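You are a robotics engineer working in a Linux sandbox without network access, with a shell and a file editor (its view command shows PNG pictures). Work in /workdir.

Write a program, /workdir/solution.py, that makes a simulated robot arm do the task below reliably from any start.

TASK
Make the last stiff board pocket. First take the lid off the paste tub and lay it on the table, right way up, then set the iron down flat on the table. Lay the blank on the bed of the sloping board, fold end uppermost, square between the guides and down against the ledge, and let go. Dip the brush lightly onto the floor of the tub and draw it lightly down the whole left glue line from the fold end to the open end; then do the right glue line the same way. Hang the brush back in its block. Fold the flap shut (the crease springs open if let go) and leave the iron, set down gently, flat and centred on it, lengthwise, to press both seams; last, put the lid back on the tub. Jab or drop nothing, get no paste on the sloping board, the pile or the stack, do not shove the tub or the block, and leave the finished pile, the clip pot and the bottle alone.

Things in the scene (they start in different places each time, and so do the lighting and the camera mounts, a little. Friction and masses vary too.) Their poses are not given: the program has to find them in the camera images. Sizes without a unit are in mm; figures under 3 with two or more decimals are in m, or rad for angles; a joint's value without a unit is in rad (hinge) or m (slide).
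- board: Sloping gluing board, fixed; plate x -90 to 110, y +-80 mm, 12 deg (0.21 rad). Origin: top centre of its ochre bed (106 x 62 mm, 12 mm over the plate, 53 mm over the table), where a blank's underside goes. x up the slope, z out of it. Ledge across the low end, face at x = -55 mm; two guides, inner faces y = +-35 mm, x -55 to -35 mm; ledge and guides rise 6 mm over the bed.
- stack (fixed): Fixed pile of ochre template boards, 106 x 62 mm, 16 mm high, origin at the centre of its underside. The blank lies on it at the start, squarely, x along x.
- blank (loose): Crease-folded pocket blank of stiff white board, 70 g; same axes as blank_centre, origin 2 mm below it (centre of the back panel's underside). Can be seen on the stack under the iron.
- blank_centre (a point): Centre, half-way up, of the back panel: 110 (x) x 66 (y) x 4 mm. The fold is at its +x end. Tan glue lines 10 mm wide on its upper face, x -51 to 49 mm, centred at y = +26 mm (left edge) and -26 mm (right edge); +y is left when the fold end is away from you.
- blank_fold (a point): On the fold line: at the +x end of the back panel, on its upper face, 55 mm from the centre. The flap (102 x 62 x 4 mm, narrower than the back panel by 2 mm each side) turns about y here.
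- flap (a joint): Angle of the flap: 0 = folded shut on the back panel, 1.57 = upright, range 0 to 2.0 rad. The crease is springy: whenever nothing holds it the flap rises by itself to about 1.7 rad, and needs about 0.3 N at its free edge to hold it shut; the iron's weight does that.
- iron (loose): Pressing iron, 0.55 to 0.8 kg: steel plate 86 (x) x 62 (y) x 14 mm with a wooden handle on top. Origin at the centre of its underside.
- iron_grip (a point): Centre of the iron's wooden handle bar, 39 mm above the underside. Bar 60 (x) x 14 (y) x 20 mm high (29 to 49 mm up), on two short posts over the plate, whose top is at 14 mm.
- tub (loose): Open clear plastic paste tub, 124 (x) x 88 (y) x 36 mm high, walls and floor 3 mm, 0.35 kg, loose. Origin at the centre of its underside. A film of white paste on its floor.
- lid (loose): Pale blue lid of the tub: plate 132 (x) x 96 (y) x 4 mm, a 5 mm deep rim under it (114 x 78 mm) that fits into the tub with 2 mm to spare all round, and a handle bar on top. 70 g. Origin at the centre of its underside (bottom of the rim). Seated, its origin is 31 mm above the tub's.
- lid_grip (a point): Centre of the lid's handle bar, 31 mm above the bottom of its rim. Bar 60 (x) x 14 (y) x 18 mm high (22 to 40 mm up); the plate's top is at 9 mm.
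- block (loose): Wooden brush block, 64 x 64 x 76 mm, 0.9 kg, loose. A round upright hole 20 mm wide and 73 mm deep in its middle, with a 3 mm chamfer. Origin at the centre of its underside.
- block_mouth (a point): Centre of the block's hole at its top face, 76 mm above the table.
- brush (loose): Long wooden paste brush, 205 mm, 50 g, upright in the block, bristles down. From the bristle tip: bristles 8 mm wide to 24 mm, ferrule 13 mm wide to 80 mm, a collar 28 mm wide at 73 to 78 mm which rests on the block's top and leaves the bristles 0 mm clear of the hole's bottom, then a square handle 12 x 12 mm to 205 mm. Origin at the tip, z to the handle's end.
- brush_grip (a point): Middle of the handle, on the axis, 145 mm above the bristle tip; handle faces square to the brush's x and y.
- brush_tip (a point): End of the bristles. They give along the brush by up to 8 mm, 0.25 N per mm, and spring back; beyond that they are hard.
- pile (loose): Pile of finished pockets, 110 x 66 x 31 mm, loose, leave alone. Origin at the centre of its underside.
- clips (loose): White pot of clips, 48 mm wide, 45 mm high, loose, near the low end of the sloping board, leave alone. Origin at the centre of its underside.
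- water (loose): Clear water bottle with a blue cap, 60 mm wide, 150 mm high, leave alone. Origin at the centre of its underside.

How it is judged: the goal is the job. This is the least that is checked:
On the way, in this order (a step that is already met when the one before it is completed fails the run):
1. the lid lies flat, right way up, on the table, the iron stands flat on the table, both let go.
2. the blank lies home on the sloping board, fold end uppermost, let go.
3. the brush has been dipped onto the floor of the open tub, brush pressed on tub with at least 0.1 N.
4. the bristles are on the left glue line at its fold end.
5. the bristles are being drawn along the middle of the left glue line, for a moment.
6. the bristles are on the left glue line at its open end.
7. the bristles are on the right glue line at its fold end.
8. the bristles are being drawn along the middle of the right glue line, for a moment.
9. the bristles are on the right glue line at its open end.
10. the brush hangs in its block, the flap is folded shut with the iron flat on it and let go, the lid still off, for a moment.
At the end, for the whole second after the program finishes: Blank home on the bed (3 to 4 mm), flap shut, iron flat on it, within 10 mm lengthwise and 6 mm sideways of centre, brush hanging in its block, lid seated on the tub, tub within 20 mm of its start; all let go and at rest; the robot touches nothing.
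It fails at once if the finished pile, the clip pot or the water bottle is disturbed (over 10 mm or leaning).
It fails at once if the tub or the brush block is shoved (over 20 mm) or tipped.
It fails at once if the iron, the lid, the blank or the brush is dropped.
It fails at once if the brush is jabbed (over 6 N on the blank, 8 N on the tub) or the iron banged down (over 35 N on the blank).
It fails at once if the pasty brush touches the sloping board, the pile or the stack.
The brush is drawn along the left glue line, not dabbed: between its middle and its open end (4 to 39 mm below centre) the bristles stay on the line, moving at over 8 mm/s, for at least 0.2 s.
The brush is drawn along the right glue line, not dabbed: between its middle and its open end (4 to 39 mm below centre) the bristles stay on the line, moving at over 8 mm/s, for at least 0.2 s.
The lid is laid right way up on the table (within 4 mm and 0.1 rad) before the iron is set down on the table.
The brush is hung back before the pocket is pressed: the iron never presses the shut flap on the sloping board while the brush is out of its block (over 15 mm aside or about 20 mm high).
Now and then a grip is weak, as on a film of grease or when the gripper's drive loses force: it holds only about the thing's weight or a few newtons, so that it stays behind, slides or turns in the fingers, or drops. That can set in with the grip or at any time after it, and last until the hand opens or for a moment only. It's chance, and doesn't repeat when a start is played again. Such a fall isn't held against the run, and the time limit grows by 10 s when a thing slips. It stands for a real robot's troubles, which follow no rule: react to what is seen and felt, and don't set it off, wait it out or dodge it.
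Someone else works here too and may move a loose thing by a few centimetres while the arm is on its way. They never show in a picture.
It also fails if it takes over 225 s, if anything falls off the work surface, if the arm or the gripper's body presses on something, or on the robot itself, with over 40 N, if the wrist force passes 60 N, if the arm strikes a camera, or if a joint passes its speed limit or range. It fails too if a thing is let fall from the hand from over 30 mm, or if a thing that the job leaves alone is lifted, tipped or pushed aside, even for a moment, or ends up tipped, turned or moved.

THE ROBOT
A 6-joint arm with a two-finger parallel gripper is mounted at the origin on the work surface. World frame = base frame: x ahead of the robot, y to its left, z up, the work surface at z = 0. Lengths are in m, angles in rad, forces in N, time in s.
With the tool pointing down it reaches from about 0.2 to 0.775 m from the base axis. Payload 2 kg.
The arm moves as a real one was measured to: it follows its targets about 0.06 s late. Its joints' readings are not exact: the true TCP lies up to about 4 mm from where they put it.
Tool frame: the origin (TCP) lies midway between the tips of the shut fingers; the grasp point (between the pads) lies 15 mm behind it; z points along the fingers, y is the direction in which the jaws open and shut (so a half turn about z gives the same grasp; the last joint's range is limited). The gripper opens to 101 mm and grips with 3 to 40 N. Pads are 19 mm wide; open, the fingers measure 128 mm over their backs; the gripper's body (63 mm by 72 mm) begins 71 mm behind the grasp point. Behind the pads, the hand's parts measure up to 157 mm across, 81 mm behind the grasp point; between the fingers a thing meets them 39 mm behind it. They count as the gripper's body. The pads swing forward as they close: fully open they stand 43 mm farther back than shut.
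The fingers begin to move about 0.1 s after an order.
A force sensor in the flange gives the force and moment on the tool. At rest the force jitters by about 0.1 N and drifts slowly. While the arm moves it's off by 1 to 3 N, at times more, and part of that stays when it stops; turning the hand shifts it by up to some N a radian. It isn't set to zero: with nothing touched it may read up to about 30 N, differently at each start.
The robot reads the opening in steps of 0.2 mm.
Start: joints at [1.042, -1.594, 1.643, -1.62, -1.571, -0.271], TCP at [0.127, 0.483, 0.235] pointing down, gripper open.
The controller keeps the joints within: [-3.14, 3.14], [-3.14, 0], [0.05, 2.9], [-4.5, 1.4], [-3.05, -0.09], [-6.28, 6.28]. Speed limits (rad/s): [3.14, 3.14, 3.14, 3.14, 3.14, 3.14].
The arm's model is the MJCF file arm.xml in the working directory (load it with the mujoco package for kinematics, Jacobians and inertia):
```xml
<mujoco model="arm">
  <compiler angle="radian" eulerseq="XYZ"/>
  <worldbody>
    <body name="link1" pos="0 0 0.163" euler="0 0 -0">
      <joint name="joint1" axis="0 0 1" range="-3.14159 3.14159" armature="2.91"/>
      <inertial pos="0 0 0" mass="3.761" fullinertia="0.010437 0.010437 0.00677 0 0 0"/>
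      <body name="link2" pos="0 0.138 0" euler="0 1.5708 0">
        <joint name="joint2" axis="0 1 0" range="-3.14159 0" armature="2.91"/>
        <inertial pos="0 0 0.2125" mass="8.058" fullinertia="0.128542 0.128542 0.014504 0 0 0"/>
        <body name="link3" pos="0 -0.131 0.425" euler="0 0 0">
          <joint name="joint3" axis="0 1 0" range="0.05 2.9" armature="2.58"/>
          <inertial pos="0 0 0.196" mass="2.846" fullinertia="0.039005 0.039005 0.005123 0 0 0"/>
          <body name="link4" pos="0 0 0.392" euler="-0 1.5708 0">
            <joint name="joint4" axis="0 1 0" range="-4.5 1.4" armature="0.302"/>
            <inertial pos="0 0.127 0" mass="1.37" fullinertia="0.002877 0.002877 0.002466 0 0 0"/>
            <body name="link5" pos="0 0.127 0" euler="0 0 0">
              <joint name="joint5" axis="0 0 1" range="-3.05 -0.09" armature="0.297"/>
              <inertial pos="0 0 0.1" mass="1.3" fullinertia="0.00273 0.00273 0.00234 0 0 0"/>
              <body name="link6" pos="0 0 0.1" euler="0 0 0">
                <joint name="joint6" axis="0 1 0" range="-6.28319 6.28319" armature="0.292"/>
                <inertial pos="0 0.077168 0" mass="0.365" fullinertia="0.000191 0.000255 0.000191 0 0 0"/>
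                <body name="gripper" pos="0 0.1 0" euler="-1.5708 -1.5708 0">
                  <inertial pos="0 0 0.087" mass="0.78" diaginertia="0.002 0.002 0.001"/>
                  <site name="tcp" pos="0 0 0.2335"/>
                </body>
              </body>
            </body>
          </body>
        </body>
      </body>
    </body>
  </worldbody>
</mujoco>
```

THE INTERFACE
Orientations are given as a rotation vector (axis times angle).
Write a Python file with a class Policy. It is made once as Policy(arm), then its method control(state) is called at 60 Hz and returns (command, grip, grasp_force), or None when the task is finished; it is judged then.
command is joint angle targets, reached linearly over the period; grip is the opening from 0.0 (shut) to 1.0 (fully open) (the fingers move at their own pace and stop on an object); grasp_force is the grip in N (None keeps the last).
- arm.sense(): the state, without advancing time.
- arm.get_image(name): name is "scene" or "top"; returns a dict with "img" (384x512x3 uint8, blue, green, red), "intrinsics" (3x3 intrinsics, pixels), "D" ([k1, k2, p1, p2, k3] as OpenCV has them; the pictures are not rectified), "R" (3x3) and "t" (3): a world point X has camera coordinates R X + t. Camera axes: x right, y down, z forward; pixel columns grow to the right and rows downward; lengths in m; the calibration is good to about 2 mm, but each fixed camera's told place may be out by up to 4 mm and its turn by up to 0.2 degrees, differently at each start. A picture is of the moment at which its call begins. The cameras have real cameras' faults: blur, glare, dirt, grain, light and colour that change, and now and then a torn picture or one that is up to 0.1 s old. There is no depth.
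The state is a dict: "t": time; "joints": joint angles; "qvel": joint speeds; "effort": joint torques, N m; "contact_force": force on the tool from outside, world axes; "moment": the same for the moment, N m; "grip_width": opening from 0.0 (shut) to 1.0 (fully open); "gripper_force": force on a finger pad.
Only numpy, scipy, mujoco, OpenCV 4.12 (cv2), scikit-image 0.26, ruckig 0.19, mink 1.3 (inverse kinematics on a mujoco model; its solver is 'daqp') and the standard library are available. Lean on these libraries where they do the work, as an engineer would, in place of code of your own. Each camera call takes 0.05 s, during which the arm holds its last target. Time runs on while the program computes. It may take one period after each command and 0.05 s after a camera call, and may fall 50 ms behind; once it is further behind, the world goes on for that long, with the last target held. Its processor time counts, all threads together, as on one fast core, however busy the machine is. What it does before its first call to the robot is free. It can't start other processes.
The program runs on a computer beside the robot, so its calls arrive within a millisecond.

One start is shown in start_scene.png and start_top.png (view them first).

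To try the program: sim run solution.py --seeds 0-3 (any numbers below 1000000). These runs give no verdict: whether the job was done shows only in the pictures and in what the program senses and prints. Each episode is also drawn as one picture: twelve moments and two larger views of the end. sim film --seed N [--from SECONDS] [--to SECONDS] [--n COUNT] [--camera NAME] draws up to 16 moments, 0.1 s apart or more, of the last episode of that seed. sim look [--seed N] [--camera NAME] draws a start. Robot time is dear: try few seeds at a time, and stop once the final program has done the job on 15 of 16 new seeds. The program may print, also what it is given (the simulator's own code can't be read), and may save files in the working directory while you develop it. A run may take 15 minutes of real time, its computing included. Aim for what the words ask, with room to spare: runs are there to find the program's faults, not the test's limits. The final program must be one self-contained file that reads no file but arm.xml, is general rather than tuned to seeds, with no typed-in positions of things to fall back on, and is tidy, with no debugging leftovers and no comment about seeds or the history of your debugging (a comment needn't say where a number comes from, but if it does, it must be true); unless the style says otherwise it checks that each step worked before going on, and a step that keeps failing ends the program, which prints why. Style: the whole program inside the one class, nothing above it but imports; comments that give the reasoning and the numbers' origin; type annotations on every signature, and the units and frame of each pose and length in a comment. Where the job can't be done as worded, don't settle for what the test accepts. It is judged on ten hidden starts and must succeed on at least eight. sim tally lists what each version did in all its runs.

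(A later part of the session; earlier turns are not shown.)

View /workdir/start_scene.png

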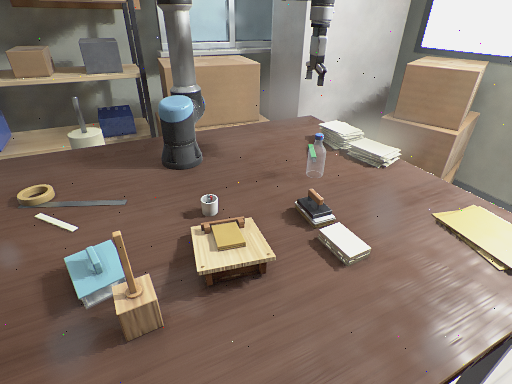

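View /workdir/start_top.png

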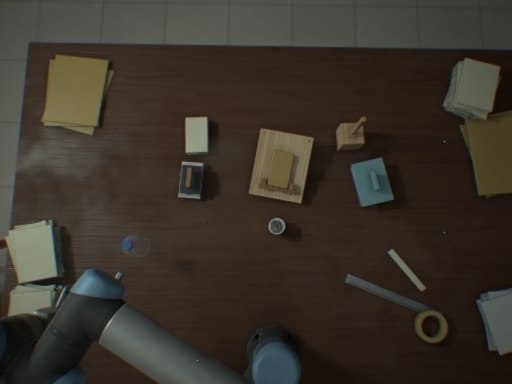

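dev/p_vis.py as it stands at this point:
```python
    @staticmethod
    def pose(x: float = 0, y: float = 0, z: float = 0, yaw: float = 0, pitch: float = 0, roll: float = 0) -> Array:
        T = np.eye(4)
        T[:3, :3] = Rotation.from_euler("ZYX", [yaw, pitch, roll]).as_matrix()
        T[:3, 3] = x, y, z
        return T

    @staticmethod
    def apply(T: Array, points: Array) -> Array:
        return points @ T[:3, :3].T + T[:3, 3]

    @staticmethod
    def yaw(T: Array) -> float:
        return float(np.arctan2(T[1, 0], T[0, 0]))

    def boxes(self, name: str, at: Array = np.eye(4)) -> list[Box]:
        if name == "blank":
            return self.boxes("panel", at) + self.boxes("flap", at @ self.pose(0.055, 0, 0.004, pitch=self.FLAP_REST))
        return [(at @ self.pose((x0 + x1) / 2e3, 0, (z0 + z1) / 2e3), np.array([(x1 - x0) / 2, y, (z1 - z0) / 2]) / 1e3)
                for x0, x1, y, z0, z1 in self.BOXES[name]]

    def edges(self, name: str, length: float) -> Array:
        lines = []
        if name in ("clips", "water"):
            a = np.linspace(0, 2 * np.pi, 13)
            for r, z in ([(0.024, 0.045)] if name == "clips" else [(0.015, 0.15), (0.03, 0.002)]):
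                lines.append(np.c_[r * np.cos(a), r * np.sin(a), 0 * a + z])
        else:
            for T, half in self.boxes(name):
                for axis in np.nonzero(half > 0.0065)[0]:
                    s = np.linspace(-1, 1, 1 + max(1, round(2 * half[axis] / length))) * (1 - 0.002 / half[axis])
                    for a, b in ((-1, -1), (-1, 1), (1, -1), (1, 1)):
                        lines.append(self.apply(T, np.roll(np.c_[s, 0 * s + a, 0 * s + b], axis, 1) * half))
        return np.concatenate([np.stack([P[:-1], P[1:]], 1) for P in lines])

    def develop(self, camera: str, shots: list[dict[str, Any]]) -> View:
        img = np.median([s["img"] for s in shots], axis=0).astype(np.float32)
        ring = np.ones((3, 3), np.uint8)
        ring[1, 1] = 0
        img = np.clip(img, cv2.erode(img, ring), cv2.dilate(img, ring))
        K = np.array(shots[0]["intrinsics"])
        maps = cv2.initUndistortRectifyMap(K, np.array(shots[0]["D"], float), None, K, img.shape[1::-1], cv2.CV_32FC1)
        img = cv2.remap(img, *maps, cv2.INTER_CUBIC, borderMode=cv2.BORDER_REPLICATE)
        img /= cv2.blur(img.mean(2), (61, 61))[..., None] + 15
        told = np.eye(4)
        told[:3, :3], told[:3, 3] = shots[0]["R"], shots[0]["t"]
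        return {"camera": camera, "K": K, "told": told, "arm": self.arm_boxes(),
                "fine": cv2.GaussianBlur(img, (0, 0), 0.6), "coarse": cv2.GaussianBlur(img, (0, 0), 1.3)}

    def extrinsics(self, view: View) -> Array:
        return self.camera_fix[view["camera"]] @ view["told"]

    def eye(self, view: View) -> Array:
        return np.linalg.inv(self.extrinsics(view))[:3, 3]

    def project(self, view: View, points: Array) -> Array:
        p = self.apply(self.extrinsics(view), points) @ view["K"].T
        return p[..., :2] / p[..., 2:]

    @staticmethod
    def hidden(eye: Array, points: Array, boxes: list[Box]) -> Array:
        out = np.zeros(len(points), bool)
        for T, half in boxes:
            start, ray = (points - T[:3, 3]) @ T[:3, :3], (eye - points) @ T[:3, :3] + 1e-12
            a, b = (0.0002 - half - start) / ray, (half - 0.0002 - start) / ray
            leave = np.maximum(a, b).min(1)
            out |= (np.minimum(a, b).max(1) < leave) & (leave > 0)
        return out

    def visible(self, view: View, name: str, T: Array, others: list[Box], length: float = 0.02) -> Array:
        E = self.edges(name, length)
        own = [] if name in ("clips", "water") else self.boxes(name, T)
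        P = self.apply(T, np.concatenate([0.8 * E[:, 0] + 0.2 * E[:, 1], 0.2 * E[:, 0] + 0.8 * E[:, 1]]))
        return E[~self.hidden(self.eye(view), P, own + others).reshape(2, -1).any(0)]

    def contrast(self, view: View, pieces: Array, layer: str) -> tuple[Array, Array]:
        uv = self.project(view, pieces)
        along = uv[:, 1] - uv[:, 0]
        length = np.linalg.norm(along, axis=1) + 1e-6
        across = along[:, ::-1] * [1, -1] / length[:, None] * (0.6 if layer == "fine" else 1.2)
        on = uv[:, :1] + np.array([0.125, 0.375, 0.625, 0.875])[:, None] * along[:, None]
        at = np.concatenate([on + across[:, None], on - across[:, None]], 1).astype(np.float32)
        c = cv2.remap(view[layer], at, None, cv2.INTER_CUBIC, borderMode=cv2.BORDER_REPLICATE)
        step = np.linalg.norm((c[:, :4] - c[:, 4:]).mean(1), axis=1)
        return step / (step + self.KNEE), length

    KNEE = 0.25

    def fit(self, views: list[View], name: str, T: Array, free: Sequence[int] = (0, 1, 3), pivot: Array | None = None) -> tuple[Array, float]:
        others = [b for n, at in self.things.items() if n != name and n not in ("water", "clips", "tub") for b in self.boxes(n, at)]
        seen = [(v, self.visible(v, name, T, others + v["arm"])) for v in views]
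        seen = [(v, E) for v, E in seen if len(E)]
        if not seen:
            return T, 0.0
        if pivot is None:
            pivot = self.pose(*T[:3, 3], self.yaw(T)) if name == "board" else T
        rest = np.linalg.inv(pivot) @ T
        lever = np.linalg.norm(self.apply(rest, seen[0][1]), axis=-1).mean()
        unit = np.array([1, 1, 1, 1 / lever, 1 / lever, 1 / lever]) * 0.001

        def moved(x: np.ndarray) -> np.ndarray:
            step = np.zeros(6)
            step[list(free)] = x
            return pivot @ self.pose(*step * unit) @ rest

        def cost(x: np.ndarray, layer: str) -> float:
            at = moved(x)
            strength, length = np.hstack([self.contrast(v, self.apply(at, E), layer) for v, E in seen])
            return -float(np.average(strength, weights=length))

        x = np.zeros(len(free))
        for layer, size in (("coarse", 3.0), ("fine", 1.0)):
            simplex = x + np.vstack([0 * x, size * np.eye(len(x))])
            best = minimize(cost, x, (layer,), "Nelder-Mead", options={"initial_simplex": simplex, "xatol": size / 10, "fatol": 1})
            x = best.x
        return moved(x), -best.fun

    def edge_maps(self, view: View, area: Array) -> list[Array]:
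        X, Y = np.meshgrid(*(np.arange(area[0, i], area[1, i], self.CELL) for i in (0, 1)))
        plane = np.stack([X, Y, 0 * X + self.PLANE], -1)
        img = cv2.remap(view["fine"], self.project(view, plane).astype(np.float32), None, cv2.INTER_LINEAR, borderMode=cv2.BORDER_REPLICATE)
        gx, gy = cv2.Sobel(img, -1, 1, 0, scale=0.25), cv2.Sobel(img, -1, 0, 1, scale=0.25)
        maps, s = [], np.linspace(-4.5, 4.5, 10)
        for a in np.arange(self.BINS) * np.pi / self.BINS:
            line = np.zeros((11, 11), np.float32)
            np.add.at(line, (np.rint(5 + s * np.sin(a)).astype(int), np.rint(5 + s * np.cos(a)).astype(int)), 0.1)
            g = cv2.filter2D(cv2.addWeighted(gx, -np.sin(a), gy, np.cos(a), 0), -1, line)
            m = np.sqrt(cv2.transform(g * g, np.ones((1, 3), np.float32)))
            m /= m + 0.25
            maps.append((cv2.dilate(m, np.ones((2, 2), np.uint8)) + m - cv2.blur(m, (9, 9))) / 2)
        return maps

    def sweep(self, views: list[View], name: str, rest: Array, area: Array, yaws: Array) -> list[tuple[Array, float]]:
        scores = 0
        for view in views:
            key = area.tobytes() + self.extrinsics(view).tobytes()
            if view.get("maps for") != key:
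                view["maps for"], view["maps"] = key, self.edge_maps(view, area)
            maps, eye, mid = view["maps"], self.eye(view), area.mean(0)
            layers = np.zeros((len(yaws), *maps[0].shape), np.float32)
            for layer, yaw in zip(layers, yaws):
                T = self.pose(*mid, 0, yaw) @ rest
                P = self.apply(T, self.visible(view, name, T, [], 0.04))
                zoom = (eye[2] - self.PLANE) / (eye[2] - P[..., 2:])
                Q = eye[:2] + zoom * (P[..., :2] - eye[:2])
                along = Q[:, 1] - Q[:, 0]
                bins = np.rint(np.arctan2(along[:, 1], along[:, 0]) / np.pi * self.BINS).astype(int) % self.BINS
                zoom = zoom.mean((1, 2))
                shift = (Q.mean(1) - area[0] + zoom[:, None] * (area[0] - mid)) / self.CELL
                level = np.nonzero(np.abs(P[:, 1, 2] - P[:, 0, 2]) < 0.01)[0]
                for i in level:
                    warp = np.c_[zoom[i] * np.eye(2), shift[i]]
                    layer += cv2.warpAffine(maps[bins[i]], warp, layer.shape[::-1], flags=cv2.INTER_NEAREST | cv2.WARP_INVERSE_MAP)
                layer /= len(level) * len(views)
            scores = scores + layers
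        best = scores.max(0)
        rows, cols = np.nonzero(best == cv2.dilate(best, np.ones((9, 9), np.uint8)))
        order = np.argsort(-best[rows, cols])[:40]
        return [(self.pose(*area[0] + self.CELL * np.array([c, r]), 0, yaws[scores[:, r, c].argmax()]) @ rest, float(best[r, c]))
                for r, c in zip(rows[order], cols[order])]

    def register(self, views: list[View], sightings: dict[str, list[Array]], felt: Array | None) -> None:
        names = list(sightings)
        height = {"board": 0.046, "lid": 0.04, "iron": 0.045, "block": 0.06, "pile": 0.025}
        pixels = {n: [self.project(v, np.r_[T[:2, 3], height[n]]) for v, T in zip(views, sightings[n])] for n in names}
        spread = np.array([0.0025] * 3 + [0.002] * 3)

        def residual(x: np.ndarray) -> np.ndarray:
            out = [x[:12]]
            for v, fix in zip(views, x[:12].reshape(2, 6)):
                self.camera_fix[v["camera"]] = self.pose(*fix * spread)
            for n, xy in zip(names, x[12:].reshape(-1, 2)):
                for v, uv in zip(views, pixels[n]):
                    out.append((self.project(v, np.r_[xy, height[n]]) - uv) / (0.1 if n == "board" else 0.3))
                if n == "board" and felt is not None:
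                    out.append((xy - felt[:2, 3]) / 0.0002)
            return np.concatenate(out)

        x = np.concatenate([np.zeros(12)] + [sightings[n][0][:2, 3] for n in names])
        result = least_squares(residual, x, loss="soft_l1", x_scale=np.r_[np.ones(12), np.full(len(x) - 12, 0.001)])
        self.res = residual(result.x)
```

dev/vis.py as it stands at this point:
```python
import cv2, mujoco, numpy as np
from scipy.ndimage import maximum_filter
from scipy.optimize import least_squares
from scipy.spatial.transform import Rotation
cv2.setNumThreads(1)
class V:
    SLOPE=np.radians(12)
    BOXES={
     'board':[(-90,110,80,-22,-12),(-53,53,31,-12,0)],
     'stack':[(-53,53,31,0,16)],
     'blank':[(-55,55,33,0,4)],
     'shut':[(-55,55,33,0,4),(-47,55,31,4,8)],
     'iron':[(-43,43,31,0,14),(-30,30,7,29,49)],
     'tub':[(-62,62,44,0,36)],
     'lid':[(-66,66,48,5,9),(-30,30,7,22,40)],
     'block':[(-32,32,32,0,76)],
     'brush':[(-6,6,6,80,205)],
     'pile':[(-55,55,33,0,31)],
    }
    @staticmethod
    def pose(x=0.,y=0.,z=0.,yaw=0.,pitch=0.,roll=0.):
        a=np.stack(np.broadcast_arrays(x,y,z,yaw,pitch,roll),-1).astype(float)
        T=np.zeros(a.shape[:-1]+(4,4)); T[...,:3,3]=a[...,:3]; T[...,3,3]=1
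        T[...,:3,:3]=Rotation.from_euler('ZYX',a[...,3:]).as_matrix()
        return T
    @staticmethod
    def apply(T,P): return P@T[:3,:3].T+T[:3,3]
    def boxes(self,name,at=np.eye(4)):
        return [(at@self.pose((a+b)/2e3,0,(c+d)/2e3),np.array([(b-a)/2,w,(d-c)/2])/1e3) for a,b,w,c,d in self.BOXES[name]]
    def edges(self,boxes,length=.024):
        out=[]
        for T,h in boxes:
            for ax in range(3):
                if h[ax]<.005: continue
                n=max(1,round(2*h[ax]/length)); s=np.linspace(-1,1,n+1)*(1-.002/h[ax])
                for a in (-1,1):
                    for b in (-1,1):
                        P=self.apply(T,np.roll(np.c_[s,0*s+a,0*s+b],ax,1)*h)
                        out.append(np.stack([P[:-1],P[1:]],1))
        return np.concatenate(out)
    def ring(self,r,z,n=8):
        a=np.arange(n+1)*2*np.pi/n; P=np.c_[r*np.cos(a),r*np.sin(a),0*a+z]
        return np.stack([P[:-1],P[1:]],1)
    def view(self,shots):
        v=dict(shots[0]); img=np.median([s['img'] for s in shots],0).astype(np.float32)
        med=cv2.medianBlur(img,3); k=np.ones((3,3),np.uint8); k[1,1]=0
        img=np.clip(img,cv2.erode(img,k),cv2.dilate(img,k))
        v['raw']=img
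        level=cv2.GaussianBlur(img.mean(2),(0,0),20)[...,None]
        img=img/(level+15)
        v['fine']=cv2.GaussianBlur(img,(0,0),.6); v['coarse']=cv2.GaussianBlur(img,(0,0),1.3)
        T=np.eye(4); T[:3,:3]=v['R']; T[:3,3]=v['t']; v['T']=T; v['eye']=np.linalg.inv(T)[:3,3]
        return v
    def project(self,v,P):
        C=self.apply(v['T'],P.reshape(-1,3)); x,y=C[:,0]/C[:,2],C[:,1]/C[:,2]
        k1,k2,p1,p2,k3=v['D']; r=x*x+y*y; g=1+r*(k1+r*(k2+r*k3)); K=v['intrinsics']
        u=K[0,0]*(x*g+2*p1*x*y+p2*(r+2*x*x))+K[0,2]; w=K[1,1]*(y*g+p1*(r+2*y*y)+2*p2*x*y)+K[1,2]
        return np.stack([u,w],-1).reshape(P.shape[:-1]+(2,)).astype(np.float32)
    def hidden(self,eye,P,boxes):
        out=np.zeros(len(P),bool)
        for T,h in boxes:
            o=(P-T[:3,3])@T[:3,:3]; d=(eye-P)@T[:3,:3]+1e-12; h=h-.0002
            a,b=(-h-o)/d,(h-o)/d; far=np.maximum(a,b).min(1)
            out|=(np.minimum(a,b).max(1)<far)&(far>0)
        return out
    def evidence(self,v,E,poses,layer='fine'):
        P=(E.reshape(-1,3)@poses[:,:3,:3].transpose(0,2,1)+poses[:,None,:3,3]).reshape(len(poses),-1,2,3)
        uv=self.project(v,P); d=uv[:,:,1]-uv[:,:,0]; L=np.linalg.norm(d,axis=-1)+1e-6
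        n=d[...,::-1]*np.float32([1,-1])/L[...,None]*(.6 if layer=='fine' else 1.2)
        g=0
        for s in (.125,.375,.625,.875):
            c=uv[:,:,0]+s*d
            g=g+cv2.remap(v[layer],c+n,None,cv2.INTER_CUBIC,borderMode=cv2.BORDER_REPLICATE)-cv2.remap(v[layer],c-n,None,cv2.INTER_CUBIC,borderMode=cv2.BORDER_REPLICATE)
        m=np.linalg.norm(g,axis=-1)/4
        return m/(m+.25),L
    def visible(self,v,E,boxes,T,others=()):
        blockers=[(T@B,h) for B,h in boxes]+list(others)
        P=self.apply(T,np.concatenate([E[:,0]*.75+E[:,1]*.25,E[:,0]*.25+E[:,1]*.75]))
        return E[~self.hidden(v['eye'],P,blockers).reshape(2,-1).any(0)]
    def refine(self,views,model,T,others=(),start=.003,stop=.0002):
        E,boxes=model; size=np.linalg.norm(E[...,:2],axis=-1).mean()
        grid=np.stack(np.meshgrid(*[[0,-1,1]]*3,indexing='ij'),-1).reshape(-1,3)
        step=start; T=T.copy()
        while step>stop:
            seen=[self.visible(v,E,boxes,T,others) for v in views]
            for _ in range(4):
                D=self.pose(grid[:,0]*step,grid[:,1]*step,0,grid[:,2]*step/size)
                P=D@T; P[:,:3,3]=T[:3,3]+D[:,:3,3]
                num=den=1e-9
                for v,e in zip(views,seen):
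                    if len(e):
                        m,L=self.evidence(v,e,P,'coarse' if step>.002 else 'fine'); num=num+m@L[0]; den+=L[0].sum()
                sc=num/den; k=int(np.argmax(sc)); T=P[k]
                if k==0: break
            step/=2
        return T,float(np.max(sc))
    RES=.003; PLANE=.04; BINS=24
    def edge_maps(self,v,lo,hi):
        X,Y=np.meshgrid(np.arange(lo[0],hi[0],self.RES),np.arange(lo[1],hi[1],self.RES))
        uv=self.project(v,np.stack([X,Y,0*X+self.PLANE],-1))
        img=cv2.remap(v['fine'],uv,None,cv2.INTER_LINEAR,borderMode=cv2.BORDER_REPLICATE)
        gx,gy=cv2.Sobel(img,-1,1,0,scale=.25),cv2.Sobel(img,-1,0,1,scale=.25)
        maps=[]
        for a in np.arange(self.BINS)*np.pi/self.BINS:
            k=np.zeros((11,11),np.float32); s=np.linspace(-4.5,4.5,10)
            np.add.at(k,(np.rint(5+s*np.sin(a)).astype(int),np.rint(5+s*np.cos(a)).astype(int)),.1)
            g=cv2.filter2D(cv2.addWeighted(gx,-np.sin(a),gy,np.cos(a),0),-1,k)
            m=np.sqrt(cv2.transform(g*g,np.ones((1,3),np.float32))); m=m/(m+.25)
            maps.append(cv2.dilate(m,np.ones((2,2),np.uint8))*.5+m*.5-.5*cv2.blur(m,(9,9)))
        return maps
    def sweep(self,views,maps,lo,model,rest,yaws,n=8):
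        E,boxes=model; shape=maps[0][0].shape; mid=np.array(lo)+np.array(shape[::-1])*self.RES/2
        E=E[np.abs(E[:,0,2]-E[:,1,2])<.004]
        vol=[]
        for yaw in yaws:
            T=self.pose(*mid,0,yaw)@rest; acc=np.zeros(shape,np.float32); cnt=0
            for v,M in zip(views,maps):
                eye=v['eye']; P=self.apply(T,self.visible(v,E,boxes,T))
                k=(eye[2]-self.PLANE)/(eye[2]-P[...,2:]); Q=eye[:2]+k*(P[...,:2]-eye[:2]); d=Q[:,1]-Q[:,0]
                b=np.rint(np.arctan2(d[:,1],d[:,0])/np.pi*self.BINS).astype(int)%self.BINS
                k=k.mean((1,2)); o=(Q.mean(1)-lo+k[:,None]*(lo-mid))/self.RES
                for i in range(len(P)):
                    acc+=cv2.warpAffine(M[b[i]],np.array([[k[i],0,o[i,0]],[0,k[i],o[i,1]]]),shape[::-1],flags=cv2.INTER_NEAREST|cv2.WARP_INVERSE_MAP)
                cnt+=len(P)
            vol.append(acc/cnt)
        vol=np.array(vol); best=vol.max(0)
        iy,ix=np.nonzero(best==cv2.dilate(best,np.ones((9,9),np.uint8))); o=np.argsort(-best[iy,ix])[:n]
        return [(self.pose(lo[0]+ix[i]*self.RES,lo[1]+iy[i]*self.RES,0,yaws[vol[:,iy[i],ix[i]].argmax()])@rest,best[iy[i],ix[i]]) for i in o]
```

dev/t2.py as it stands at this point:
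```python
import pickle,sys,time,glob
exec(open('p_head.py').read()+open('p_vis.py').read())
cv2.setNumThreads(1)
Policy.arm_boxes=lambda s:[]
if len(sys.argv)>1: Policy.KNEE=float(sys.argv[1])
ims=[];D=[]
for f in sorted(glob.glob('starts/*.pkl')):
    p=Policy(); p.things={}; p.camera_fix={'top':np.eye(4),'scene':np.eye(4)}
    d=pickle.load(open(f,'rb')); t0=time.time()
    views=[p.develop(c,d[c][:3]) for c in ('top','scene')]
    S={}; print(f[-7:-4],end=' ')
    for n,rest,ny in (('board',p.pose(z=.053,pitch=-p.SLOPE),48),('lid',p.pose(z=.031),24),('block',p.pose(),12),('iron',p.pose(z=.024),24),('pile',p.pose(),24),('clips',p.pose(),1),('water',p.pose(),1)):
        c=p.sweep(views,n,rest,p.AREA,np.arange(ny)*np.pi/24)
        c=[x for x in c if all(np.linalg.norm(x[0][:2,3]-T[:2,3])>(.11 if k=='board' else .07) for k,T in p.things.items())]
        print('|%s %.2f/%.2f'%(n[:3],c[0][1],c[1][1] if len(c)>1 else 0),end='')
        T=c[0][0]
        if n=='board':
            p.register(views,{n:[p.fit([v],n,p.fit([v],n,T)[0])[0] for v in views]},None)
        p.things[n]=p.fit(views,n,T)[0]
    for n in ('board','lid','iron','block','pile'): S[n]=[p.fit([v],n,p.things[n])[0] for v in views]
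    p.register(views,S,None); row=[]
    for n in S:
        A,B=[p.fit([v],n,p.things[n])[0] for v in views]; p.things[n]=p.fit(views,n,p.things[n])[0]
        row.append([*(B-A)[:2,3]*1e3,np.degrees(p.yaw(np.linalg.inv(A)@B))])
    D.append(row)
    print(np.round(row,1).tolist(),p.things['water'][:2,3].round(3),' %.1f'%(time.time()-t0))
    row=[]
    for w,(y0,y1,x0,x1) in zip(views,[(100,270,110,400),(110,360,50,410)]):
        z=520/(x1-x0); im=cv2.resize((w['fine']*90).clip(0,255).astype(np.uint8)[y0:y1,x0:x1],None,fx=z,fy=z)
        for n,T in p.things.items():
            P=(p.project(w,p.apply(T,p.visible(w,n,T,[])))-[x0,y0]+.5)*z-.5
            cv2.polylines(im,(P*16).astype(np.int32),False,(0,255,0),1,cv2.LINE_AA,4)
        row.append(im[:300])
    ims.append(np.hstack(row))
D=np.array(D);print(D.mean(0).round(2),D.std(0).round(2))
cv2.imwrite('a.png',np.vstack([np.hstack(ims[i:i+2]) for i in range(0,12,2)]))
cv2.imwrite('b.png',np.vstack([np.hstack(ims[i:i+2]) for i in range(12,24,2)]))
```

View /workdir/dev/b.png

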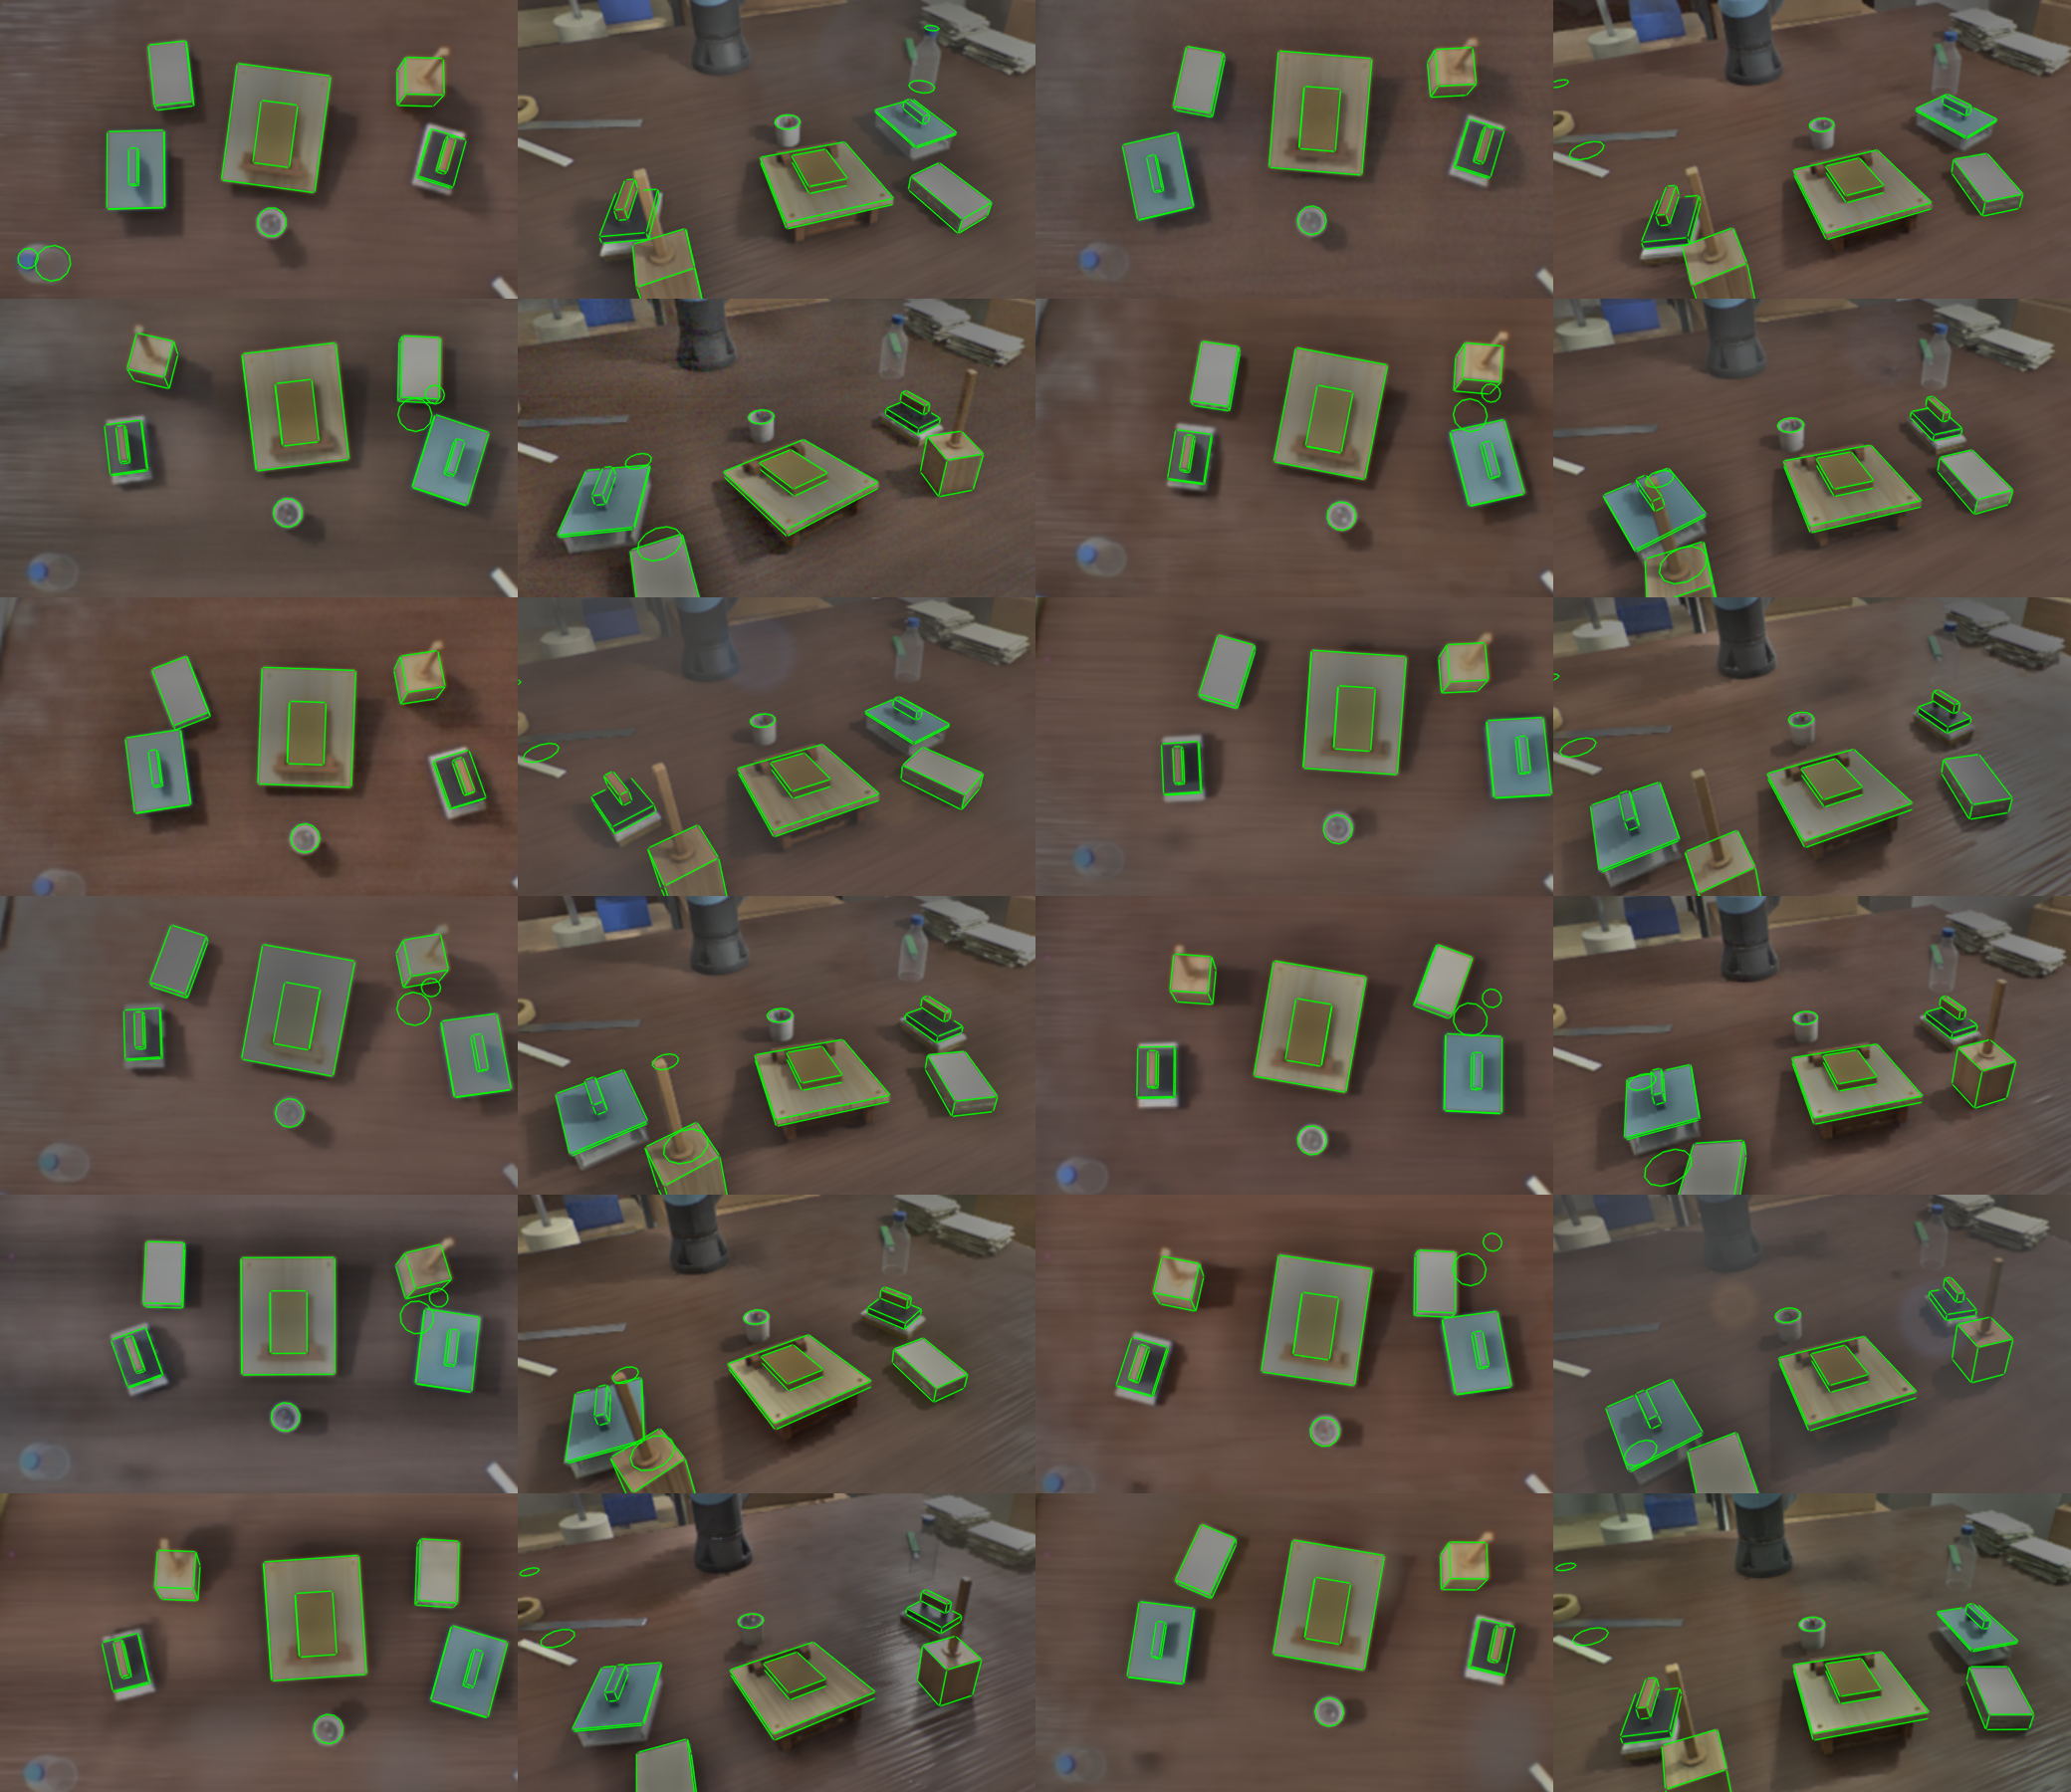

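```bash
cd /workdir/dev; python3 - <<'E'
s=open('p_vis.py').read()
a=s.index('    def contrast('); b=s.index('    def edge_maps')
s=s[:a]+'''    def colour_steps(self, view: View, pieces: Array, layer: str, shift: Array | float = 0.0) -> tuple[Array, Array]:
        uv = self.project(view, pieces)
        along = uv[:, 1] - uv[:, 0]
        length = np.linalg.norm(along, axis=1) + 1e-6
        across = (along[:, ::-1] * [1, -1] / length[:, None])[:, None]
        on = uv[:, :1] + np.array([0.125, 0.375, 0.625, 0.875])[:, None] * along[:, None] + np.reshape(shift, (-1, 1, 1)) * across
        across = across * (0.6 if layer == "fine" else 1.2)
        at = np.concatenate([on + across, on - across], 1).astype(np.float32)
        colour = cv2.remap(view[layer], at, None, cv2.INTER_CUBIC, borderMode=cv2.BORDER_REPLICATE)
        return (colour[:, :4] - colour[:, 4:]).mean(1), length

    KNEE = 0.25
    PRI = 0.02

    def fit(self, views: list[View], name: str, T: Array, free: Sequence[int] = (0, 1, 3), pivot: Array | None = None) -> tuple[Array, float]:
        others = [b for n, at in self.things.items() if n != name and n not in ("water", "clips", "tub") for b in self.boxes(n, at)]
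        seen = [(v, self.visible(v, name, T, others + v["arm"])) for v in views]
        seen = [(v, E) for v, E in seen if len(E)]
        if not seen:
            return T, 0.0
        if pivot is None:
            pivot = self.pose(*T[:3, 3], self.yaw(T)) if name == "board" else T
        rest = np.linalg.inv(pivot) @ T
        lever = np.linalg.norm(self.apply(rest, seen[0][1]), axis=-1).mean()
        unit = np.array([1, 1, 1, 1 / lever, 1 / lever, 1 / lever]) * 0.001

        def moved(x: np.ndarray) -> np.ndarray:
            step = np.zeros(6)
            step[list(free)] = x[:len(free)]
            return pivot @ self.pose(*step * unit) @ rest

        def cost(x: np.ndarray, layer: str, darker: list[np.ndarray]) -> float:
            at, bloom = moved(x), x[len(free):] / 3
            steps, lengths = zip(*(self.colour_steps(v, self.apply(at, E), layer, b * side)
                                   for (v, E), b, side in zip(seen, bloom, darker)))
            step = np.linalg.norm(np.concatenate(steps), axis=1)
            return self.PRI * np.mean(bloom ** 2) - np.average(step / (step + self.KNEE), weights=np.concatenate(lengths))

        x = np.zeros(len(free) + len(seen))
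        for layer, size in (("coarse", 3.0), ("fine", 1.0)):
            darker = [-np.tanh(self.colour_steps(v, self.apply(moved(x), E), "coarse")[0].mean(1) / 0.15) for v, E in seen]
            simplex = x + np.vstack([0 * x, size * np.eye(len(x))])
            best = minimize(cost, x, (layer, darker), "Nelder-Mead", options={"initial_simplex": simplex, "xatol": size / 8, "fatol": 1})
            x = best.x
        self.bl = x[len(free):] / 3
        return moved(x), -best.fun

    def find_bottle(self, views: list[View]) -> Array:
        X, Y = np.meshgrid(*(np.arange(self.AREA[0, i], self.AREA[1, i], self.CELL) for i in (0, 1)))
        score = 1.0
        for view in views:
            uv = self.project(view, np.stack([X, Y, 0 * X + 0.144], -1)).astype(np.float32)
            img = cv2.remap(view["fine"], uv, None, cv2.INTER_LINEAR, borderMode=cv2.BORDER_REPLICATE)
            blue = (img[..., 0] - img[..., 1]) / (img.sum(2) + 0.3)
            score = score * np.maximum(cv2.GaussianBlur(blue, (0, 0), 3) - cv2.GaussianBlur(blue, (0, 0), 9), 0)
        best = np.unravel_index(score.argmax(), X.shape)
        return self.pose(X[best], Y[best])

'''+s[b:]
s=s.replace('''        if name == "blank":
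''','''        if name == "loaded iron":
            return self.boxes("iron", at) + self.boxes("panel", at @ self.pose(z=-0.008))
        if name == "blank":
''')
s=s.replace('''        if name in ("clips", "water"):
            a = np.linspace(0, 2 * np.pi, 13)
            for r, z in ([(0.024, 0.045)] if name == "clips" else [(0.015, 0.15), (0.03, 0.002)]):
                lines.append(np.c_[r * np.cos(a), r * np.sin(a), 0 * a + z])
''','''        if name == "clips":
            a = np.linspace(0, 2 * np.pi, 13)
            lines.append(np.c_[0.024 * np.cos(a), 0.024 * np.sin(a), 0 * a + 0.045])
''')
open('p_vis.py','w').write(s)
s=open('t2.py').read()
s=s.replace(",('water',p.pose(),1)","").replace("c=p.sweep(views,n,","c=p.sweep(views,'loaded iron' if n=='iron' else n,").replace("    p.register(views,S,None); row=[]","    p.register(views,S,None); row=[]; p.things['water']=p.find_bottle(views)")
s=s.replace("Policy.KNEE=float(sys.argv[1])","Policy.KNEE=float(sys.argv[1]); Policy.PRI=float(sys.argv[2])")
open('t2.py','w').write(s)
E
export OMP_NUM_THREADS=1; (python3 t2.py 0.1 .02| tail -9 > k1.txt; ) & (python3 t2.py 0.25 .06| tail -9 > k2.txt) &  python3 t2.py; wait; cat k1.txt k2.txt
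```

```text
000 |boa 0.38/0.30|lid 0.41/0.33|blo 0.47/0.31|iro 0.45/0.28|pil 0.55/0.38|cli 0.53/0.27[[-0.1, 0.1, -0.5], [-1.8, 1.8, -0.0], [1.3, -0.0, -0.2], [-1.0, -0.1, -1.6], [0.7, -1.3, 0.2]] [0.297 0.419]  6.2
001 |boa 0.34/0.29|lid 0.42/0.30|blo 0.43/0.28|iro 0.38/0.31|pil 0.52/0.33|cli 0.54/0.29[[0.0, -0.6, 0.4], [1.2, 1.5, -0.3], [0.2, 1.0, 0.1], [0.2, 0.4, -1.6], [1.0, 0.5, -0.7]] [0.309 0.401]  6.5
002 |boa 0.46/0.34|lid 0.44/0.31|blo 0.49/0.30|iro 0.38/0.31|pil 0.53/0.28|cli 0.53/0.31[[0.1, -0.3, 0.1], [-0.4, 0.8, 0.2], [3.8, 0.8, 2.0], [-0.1, 0.3, 0.5], [-0.5, -0.3, -0.6]] [0.318 0.401]  7.3
003 |boa 0.45/0.30|lid 0.46/0.32|blo 0.46/0.34|iro 0.41/0.31|pil 0.54/0.28|cli 0.52/0.25[[0.1, -0.2, -0.1], [-0.0, -0.1, -0.2], [2.1, 0.5, 0.6], [0.5, -0.1, 0.5], [-0.1, -0.1, -0.6]] [0.303 0.398]  4.7
004 |boa 0.46/0.33|lid 0.44/0.31|blo 0.46/0.30|iro 0.40/0.26|pil 0.51/0.29|cli 0.50/0.27[[-0.2, 0.1, -0.1], [-0.9, 1.3, -0.1], [2.0, -1.0, -0.9], [-0.0, 1.0, 0.9], [-0.1, -0.0, 0.4]] [0.3   0.398]  6.1
005 |boa 0.43/0.26|lid 0.44/0.35|blo 0.42/0.33|iro 0.39/0.29|pil 0.54/0.29|cli 0.55/0.26[[-0.0, -0.0, 0.1], [0.0, 0.5, 0.8], [-1.5, -0.5, 1.3], [-0.7, 0.2, -0.7], [0.7, -0.7, 0.4]] [0.318 0.383]  5.5
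006 |boa 0.41/0.27|lid 0.44/0.33|blo 0.47/0.30|iro 0.39/0.33|pil 0.52/0.29|cli 0.51/0.27[[0.2, 0.2, -0.1], [-1.2, -3.2, 0.3], [-0.8, -0.8, -0.5], [-0.6, 0.2, 0.7], [-0.1, -0.4, 1.9]] [0.306 0.38 ]  5.7
007 |boa 0.48/0.29|lid 0.46/0.29|blo 0.46/0.31|iro 0.46/0.27|pil 0.53/0.31|cli 0.53/0.28[[-0.3, 0.1, -0.1], [-0.4, 1.8, -0.2], [1.4, -0.6, -0.2], [-1.4, 1.0, -0.4], [1.8, -1.2, -0.1]] [0.303 0.395]  7.6
008 |boa 0.44/0.29|lid 0.43/0.32|blo 0.46/0.35|iro 0.40/0.29|pil 0.53/0.31|cli 0.52/0.27[[0.3, -0.2, 0.0], [-0.8, 1.1, 1.2], [1.6, 3.1, 1.1], [-0.8, -0.6, 1.6], [-1.0, -0.6, 0.5]] [0.291 0.392]  6.5
009 |boa 0.38/0.24|lid 0.36/0.29|blo 0.37/0.30|iro 0.35/0.27|pil 0.38/0.30|cli 0.47/0.28[[6.8, 0.6, -0.0], [-0.4, -1.3, -0.7], [0.3, -1.6, 1.0], [-2.2, -1.0, 2.4], [-3.2, -1.1, -0.1]] [0.321 0.404]  6.5
010 |boa 0.45/0.31|lid 0.43/0.34|blo 0.46/0.32|iro 0.43/0.28|pil 0.54/0.29|cli 0.53/0.27[[-0.0, 0.4, -0.1], [-1.5, -0.0, 0.2], [2.0, -0.2, -2.4], [-0.7, -1.2, 1.0], [0.5, -0.5, 0.7]] [0.297 0.389]  5.6
011 |boa 0.35/0.24|lid 0.38/0.27|blo 0.44/0.26|iro 0.30/0.21|pil 0.45/0.24|cli 0.46/0.30[[0.1, -0.2, 0.1], [-0.6, -1.0, 0.6], [2.1, 4.9, 0.6], [-0.3, 1.3, -1.1], [-0.6, -0.6, 0.1]] [ 0.501 -0.046]  4.8
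012 |boa 0.42/0.24|lid 0.42/0.31|blo 0.46/0.30|iro 0.38/0.25|pil 0.50/0.27|cli 0.53/0.26[[0.3, -0.3, 0.1], [0.9, 0.7, -0.0], [1.0, 0.0, -0.3], [-0.7, -0.0, -0.5], [-0.3, -0.3, -0.2]] [0.321 0.404]  5.2
013 |boa 0.42/0.24|lid 0.43/0.30|blo 0.48/0.29|iro 0.38/0.28|pil 0.51/0.33|cli 0.52/0.26[[0.1, -0.3, 0.1], [0.6, 0.6, -0.3], [1.3, 0.7, 1.0], [-1.5, 1.4, 1.8], [0.8, -0.5, -0.3]] [0.321 0.38 ]  4.5
014 |boa 0.45/0.24|lid 0.43/0.32|blo 0.45/0.33|iro 0.38/0.31|pil 0.56/0.40|cli 0.53/0.26[[0.1, -0.4, 0.0], [1.3, 3.0, 2.8], [1.7, 0.6, 2.2], [-1.3, 1.9, 0.0], [-0.5, -0.4, 0.2]] [0.279 0.386]  4.5
015 |boa 0.42/0.24|lid 0.45/0.35|blo 0.45/0.28|iro 0.41/0.27|pil 0.54/0.35|cli 0.54/0.32[[0.1, -0.1, 0.0], [0.6, -0.8, -0.7], [-0.0, 0.4, -4.1], [-1.3, 0.9, -0.5], [0.1, -0.1, -0.4]] [0.312 0.395]  5.7
016 |boa 0.34/0.24|lid 0.43/0.33|blo 0.48/0.30|iro 0.42/0.26|pil 0.49/0.27|cli 0.52/0.26[[0.2, -0.1, -0.3], [0.2, 1.3, -0.1], [1.6, 0.9, -0.8], [-0.5, 0.9, -0.9], [-0.3, -0.7, -1.3]] [0.297 0.41 ]  8.4
017 |boa 0.38/0.26|lid 0.43/0.33|blo 0.48/0.32|iro 0.38/0.27|pil 0.46/0.32|cli 0.49/0.24[[-0.5, 0.3, -0.2], [-0.3, -1.7, 0.7], [-0.4, -0.4, 1.1], [-0.2, 0.7, -0.9], [2.1, -0.7, -0.0]] [0.318 0.392]  6.5
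018 |boa 0.38/0.24|lid 0.43/0.27|blo 0.45/0.27|iro 0.37/0.30|pil 0.45/0.33|cli 0.49/0.26[[-0.0, -0.1, 0.2], [0.7, -0.9, 0.0], [0.5, -0.4, 0.4], [-0.7, 0.9, -0.9], [1.0, -0.4, -0.4]] [0.291 0.392]  7.6
019 |boa 0.43/0.30|lid 0.47/0.36|blo 0.46/0.33|iro 0.41/0.33|pil 0.53/0.26|cli 0.52/0.27[[0.0, -0.1, -0.1], [-0.4, 0.0, 0.1], [2.2, 0.3, -0.5], [-0.9, 0.3, -0.3], [0.1, 0.1, 0.3]] [0.303 0.398]  8.0
020 |boa 0.48/0.30|lid 0.45/0.33|blo 0.47/0.28|iro 0.39/0.27|pil 0.53/0.39|cli 0.53/0.31[[0.1, -0.3, 0.3], [-0.6, 0.1, 0.9], [1.8, 1.7, -0.6], [-0.7, 0.9, 1.6], [-0.2, -0.0, -0.3]] [0.306 0.392]  8.2
021 |boa 0.39/0.24|lid 0.45/0.31|blo 0.42/0.35|iro 0.34/0.29|pil 0.54/0.29|cli 0.51/0.24[[-0.1, 0.2, -0.1], [0.4, -0.8, -0.6], [0.5, -0.8, -1.0], [-0.8, -0.3, -0.6], [-0.3, -0.2, 0.8]] [0.3   0.413]  8.0
022 |boa 0.42/0.28|lid 0.42/0.29|blo 0.46/0.34|iro 0.36/0.33|pil 0.50/0.36|cli 0.48/0.25[[0.0, 0.0, -0.4], [0.6, 0.4, -0.2], [-0.2, 0.1, -0.5], [1.1, -0.8, -0.5], [0.2, 0.6, 1.2]] [0.297 0.413]  6.6
023 |boa 0.42/0.31|lid 0.46/0.31|blo 0.46/0.32|iro 0.38/0.28|pil 0.54/0.36|cli 0.52/0.26[[-0.1, -0.1, 0.1], [-1.5, 1.5, 0.5], [2.3, 0.6, -0.8], [-0.5, 0.1, -2.6], [1.5, -1.2, 0.0]] [0.282 0.41 ]  6.6
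[[ 0.29 -0.05 -0.01]
 [-0.18  0.28  0.19]
 [ 1.12  0.38 -0.06]
 [-0.63  0.35 -0.09]
 [ 0.14 -0.43  0.07]] [[1.37 0.27 0.2 ]
 [0.84 1.33 0.73]
 [1.17 1.35 1.34]
 [0.67 0.77 1.19]
 [1.04 0.48 0.65]]
[[-0.02 -0.1  -0.05]
 [-0.28  0.71  0.23]
 [ 1.41  0.69 -0.25]
 [-0.54  0.33 -0.48]
 [ 0.15 -0.08  0.01]] [[0.24 0.25 0.24]
 [1.26 1.35 0.79]
 [0.97 1.63 1.67]
 [0.86 0.83 1.4 ]
 [1.22 0.51 0.74]]
[[ 0.09 -0.01 -0.01]
 [-0.52  0.34  0.32]
 [ 1.05  0.37 -0.02]
 [-1.24  0.32  0.02]
 [-0.53 -0.56  0.04]] [[0.46 0.2  0.2 ]
 [1.67 1.4  0.82]
 [1.57 1.45 1.68]
 [2.   0.71 1.03]
 [2.9  0.74 0.71]]
```

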